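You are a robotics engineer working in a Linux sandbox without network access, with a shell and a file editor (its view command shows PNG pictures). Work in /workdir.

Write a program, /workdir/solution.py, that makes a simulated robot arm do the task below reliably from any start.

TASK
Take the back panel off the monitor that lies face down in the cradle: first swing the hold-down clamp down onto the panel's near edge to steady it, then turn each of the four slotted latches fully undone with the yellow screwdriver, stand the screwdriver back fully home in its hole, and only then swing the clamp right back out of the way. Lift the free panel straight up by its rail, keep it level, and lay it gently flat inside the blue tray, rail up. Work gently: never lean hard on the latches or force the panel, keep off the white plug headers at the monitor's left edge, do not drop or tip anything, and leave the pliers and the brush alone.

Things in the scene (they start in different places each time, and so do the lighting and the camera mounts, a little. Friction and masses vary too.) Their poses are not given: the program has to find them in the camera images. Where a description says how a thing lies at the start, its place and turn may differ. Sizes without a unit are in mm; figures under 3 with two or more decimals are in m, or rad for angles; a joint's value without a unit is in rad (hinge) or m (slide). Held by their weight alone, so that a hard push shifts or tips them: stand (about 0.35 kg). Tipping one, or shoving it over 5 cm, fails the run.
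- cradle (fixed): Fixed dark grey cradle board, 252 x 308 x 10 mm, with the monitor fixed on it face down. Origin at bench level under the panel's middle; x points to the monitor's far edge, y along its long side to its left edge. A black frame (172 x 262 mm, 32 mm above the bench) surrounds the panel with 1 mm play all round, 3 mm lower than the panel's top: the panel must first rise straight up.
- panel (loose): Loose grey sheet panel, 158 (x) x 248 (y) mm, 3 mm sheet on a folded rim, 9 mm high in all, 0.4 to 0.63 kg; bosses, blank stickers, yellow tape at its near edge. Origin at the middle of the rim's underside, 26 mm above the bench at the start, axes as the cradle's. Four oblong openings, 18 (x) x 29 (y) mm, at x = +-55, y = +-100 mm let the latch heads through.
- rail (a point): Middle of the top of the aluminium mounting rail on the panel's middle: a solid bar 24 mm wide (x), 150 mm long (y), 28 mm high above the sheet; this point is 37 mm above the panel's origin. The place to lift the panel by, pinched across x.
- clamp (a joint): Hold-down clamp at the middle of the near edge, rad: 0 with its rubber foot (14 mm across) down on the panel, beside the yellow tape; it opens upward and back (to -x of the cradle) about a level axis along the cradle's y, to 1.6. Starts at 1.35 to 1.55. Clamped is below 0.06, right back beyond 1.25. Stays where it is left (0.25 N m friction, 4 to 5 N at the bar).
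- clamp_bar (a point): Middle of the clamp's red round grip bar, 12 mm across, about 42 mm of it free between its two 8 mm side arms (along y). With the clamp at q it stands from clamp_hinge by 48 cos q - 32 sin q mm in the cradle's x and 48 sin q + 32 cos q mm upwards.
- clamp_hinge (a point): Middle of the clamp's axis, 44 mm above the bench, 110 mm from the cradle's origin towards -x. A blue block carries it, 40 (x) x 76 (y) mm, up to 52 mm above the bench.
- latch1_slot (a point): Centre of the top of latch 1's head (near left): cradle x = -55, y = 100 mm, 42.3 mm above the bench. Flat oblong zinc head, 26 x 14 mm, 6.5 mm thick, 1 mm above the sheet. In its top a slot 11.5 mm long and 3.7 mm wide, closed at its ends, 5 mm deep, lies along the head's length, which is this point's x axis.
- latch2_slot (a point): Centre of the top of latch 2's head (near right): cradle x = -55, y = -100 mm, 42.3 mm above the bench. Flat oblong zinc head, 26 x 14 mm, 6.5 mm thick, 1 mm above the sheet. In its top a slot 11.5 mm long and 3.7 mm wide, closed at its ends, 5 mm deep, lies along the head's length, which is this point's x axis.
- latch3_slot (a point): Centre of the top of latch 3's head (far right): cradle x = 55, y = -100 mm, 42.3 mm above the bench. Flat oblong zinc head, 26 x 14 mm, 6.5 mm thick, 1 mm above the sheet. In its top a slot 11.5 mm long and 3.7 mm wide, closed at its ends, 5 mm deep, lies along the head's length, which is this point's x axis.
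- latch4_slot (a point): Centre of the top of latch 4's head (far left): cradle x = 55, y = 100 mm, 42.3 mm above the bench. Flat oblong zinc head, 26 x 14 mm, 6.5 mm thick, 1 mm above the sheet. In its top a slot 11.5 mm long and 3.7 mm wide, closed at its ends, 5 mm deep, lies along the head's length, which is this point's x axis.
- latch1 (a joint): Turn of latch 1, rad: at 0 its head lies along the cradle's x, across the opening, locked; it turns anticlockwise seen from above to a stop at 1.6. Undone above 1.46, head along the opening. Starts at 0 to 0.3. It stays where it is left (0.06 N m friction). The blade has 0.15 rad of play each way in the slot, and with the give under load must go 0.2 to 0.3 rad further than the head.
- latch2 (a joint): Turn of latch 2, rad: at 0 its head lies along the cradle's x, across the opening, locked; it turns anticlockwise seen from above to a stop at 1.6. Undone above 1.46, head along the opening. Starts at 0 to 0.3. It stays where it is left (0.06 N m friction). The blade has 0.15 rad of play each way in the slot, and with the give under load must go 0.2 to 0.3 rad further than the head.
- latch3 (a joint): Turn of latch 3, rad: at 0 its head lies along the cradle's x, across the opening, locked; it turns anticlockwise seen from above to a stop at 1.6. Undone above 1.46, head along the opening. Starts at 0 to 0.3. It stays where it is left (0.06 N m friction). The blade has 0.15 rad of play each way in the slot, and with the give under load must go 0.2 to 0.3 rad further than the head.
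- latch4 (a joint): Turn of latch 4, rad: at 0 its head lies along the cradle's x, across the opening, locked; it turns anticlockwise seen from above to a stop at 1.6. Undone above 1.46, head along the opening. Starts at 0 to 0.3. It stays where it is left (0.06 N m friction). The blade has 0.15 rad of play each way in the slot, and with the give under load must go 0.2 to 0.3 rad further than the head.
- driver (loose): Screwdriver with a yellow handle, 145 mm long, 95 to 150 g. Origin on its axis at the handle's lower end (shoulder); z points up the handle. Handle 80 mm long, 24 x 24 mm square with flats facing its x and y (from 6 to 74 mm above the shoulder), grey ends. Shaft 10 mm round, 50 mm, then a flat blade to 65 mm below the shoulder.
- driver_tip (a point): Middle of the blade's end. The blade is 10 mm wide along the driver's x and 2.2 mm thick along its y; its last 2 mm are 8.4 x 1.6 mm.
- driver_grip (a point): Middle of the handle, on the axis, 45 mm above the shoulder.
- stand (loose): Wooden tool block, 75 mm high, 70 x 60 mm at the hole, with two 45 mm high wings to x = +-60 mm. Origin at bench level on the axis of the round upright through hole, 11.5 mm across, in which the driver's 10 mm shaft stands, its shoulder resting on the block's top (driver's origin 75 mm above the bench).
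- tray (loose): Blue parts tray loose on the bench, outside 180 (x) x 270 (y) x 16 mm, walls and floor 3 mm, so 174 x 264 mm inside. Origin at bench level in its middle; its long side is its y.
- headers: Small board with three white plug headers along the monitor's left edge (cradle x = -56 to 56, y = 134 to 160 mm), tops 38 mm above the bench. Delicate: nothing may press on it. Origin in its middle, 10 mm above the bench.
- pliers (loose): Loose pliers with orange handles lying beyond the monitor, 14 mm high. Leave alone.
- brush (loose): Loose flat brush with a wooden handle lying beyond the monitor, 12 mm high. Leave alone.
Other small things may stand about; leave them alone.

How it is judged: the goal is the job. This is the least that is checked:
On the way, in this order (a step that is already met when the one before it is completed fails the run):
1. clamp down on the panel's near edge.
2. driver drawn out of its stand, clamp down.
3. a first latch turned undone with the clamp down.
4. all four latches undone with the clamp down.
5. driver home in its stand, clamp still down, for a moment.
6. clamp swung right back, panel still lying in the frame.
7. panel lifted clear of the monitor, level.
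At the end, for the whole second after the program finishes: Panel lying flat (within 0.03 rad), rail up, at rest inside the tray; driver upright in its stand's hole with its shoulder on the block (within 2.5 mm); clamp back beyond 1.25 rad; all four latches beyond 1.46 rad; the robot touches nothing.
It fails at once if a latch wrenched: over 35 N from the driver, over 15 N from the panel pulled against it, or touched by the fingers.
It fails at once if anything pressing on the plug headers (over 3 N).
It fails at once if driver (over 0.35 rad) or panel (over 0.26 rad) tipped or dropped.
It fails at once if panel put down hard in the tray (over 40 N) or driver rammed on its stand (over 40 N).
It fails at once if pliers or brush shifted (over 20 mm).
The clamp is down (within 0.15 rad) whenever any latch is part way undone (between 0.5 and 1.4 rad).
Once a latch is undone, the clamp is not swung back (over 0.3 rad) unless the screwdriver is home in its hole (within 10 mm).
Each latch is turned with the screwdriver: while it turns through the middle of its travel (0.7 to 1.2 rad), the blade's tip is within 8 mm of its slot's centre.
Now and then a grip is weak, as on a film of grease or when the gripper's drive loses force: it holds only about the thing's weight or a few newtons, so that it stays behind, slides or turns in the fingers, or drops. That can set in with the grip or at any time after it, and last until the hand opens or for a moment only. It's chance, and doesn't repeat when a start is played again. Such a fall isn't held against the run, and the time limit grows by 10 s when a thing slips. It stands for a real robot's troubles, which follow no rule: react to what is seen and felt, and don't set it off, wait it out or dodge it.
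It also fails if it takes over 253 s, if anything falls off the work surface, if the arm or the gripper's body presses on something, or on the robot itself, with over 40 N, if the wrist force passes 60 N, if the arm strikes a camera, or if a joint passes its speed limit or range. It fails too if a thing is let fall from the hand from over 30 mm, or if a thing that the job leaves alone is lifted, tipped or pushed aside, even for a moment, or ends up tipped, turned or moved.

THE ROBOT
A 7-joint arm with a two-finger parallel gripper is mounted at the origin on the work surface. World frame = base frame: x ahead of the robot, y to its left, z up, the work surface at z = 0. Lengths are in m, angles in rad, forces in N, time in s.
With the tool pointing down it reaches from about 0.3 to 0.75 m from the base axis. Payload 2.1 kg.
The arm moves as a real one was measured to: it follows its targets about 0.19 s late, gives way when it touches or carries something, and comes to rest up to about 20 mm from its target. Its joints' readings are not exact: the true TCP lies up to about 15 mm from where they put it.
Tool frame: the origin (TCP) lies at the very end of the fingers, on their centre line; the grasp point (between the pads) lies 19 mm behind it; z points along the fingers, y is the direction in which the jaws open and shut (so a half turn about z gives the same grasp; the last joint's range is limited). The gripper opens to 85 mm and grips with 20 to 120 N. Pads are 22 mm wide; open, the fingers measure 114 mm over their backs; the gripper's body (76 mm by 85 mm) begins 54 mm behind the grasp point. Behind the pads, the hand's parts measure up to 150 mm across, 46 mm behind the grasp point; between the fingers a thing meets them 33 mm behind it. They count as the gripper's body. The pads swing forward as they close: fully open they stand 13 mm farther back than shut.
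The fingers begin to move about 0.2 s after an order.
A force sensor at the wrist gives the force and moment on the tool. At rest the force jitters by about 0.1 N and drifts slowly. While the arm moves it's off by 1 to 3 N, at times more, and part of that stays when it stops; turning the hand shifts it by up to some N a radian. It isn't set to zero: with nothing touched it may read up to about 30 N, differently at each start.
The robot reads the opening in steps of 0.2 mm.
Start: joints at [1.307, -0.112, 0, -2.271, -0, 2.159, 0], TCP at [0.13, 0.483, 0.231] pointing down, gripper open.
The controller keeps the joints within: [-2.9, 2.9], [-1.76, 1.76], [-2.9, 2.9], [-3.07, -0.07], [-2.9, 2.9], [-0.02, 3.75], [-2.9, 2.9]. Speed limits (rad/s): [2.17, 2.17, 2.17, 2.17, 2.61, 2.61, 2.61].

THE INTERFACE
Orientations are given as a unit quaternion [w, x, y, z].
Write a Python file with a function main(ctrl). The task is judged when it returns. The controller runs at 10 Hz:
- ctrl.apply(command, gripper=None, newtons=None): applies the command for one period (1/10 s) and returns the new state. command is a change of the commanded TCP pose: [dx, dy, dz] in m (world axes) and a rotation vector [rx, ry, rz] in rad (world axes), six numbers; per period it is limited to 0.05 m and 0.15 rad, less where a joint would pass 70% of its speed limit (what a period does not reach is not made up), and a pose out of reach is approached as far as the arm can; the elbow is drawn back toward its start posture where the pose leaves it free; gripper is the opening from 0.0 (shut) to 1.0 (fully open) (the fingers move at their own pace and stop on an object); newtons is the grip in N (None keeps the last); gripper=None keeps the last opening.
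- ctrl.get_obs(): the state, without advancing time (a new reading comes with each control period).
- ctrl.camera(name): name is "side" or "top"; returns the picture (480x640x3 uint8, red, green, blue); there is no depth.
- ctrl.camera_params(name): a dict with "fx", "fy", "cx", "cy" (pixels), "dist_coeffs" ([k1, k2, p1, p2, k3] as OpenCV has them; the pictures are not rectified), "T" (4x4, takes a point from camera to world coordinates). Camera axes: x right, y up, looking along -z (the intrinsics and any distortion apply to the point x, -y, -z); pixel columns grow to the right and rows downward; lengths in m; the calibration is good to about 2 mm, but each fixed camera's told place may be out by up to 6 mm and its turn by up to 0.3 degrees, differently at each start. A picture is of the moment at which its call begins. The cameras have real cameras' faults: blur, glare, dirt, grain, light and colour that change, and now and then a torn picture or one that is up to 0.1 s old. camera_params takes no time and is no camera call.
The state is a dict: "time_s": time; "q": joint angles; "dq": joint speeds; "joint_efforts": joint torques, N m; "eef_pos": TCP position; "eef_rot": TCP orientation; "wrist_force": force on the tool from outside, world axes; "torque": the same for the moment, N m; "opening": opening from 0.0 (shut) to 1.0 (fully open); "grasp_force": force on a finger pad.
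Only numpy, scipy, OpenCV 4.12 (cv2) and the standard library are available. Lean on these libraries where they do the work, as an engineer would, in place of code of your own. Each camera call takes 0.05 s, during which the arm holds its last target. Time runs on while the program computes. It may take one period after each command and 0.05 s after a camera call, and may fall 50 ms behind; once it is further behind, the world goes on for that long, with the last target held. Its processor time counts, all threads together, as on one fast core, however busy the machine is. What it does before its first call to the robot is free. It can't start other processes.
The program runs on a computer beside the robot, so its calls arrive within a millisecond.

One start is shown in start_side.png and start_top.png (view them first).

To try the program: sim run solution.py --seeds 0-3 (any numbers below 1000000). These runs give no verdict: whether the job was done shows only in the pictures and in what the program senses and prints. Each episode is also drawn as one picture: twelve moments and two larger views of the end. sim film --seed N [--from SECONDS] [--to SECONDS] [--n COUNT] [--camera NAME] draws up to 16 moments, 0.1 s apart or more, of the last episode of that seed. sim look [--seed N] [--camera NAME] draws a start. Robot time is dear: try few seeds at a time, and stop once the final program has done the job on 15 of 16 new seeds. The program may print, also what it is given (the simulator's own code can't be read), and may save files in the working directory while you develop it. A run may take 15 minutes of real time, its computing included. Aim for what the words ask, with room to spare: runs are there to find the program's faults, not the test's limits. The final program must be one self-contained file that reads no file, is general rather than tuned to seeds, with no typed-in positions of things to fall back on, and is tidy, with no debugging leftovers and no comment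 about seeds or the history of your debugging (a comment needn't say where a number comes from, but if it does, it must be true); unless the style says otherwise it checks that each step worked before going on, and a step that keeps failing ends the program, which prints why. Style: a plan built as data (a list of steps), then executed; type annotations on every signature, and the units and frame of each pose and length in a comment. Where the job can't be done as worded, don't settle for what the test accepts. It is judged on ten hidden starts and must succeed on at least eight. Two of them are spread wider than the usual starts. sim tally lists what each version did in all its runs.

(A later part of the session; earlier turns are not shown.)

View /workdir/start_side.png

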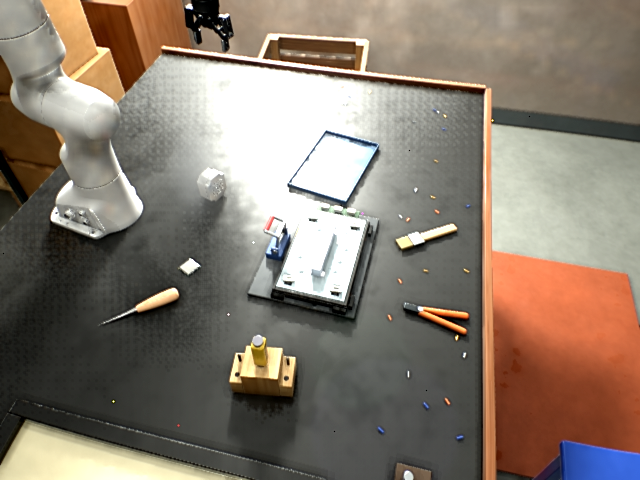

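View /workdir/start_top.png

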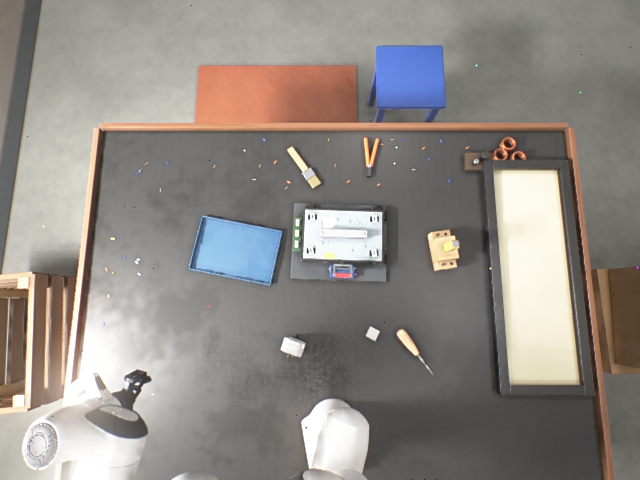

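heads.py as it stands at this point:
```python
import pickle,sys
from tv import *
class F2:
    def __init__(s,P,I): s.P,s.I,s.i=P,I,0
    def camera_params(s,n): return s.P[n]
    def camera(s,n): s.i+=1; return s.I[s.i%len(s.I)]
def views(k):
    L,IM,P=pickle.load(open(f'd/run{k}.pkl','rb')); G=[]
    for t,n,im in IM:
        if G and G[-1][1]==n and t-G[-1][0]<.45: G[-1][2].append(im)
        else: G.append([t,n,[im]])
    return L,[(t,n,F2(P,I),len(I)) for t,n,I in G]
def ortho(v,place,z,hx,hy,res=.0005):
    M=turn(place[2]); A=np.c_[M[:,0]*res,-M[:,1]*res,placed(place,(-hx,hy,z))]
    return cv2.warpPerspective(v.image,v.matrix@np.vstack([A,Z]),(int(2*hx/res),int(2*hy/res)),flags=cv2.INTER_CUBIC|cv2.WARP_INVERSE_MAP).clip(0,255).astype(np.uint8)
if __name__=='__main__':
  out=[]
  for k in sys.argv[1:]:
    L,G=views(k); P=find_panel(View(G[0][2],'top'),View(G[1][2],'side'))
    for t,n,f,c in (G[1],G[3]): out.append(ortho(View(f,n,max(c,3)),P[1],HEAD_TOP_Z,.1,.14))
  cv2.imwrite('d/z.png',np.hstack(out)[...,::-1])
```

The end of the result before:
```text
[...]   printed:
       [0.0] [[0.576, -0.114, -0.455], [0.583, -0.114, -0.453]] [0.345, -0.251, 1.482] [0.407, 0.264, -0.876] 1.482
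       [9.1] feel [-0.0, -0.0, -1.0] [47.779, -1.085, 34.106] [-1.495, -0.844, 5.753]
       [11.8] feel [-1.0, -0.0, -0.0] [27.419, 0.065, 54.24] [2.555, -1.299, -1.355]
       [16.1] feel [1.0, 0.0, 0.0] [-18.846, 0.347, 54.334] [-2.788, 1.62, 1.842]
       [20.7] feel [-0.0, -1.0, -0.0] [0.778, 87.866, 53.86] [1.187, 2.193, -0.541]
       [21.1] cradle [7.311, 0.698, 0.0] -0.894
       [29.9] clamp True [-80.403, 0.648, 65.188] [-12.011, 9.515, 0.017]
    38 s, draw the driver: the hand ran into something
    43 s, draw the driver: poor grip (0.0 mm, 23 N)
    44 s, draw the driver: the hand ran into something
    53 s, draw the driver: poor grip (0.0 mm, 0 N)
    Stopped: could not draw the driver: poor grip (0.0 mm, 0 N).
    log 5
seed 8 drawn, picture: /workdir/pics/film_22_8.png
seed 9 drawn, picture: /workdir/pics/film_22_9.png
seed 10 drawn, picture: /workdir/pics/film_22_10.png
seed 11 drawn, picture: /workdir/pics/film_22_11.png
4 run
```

```bash
cd /workdir; ls -la d/run*; cat > t11.py <<'E'
from heads import *
L,G=views(5); top,side=View(G[0][2],'top'),View(G[1][2],'side'); P=find_panel(top,side); mm=(P[1]-P[0])*[1,1,0]
gs=rectangles(top,(1,0,-1),(.06,.036),.04,5); r=[]
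for g in gs:
    a,s=fit_near(top,STAND,g,.006); b,s2=fit_edges(side,STAND,a+mm,(1,1)); print(g,a,s,s2)
print(rectangles(side,(1,0,-1),(.06,.045),.04,5))
cv2.imwrite('d/z.png',np.hstack([top.image[200:760,500:1100],side.image[300:860,200:800]]).clip(0,255)[...,::-1])
E
python3 t11.py
```

View /workdir/d/z.png

```text
-rw-r--r-- 1 agent agent 19983227 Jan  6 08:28 d/run0.pkl
-rw-r--r-- 1 agent agent 16131482 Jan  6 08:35 d/run1.pkl
-rw-r--r-- 1 agent agent 16078603 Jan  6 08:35 d/run2.pkl
-rw-r--r-- 1 agent agent 36511867 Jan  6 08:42 d/run3.pkl
-rw-r--r-- 1 agent agent 36759440 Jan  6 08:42 d/run4.pkl
-rw-r--r-- 1 agent agent  9723951 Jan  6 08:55 d/run5.pkl
-rw-r--r-- 1 agent agent 67108864 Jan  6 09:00 d/run6.pkl
-rw-r--r-- 1 agent agent 67108864 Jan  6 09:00 d/run7.pkl
[ 0.36  -0.254  0.942] [ 0.345 -0.251  1.482] 4.4791048800917554 3.2893014936286384
[ 0.397 -0.27   1.152] [ 0.396 -0.261  1.126] 2.9439372459550004 3.767174822821305
[ 0.182 -0.77  -1.047] [ 0.171 -0.782 -0.874] 2.25145879842277 0.0
[ 0.475  0.122 -1.466] [ 0.463  0.126 -1.223] 1.6002935562713594 4.167049305354239
[ 0.793 -0.076 -1.047] [ 0.784 -0.073 -1.131] 1.9015639615059372 2.905551804769616
[array([ 0.395, -0.275, -0.105]), array([ 0.353, -0.261, -0.838]), array([0.424, 0.045, 1.361]), array([0.208, 0.772, 1.257])]
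[ WARN:0@1.961] global loadsave.cpp:1063 imwrite_ Unsupported depth image for selected encoder is fallbacked to CV_8U.
```

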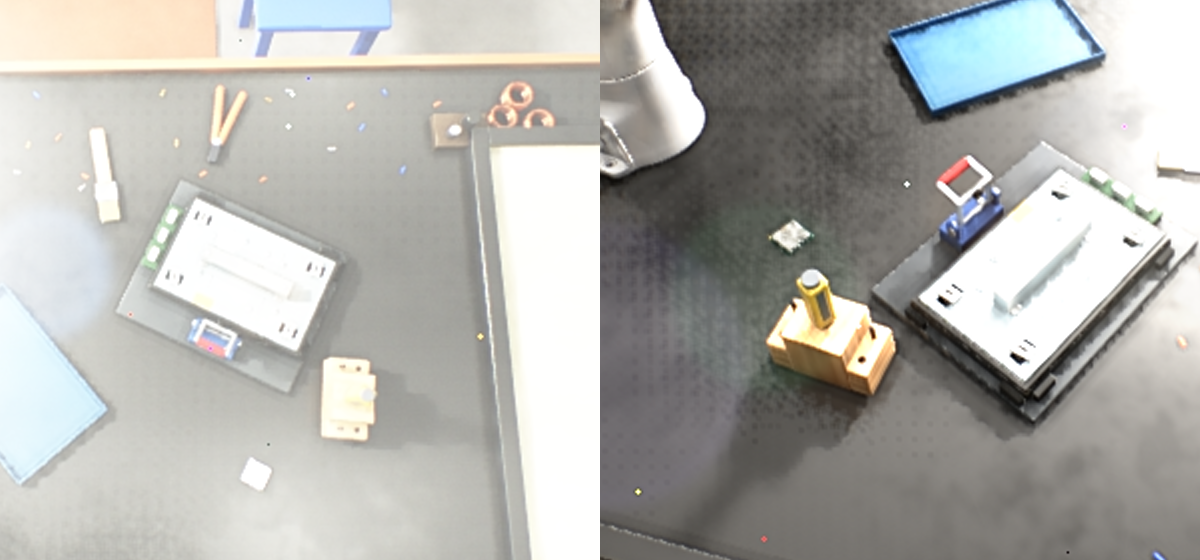

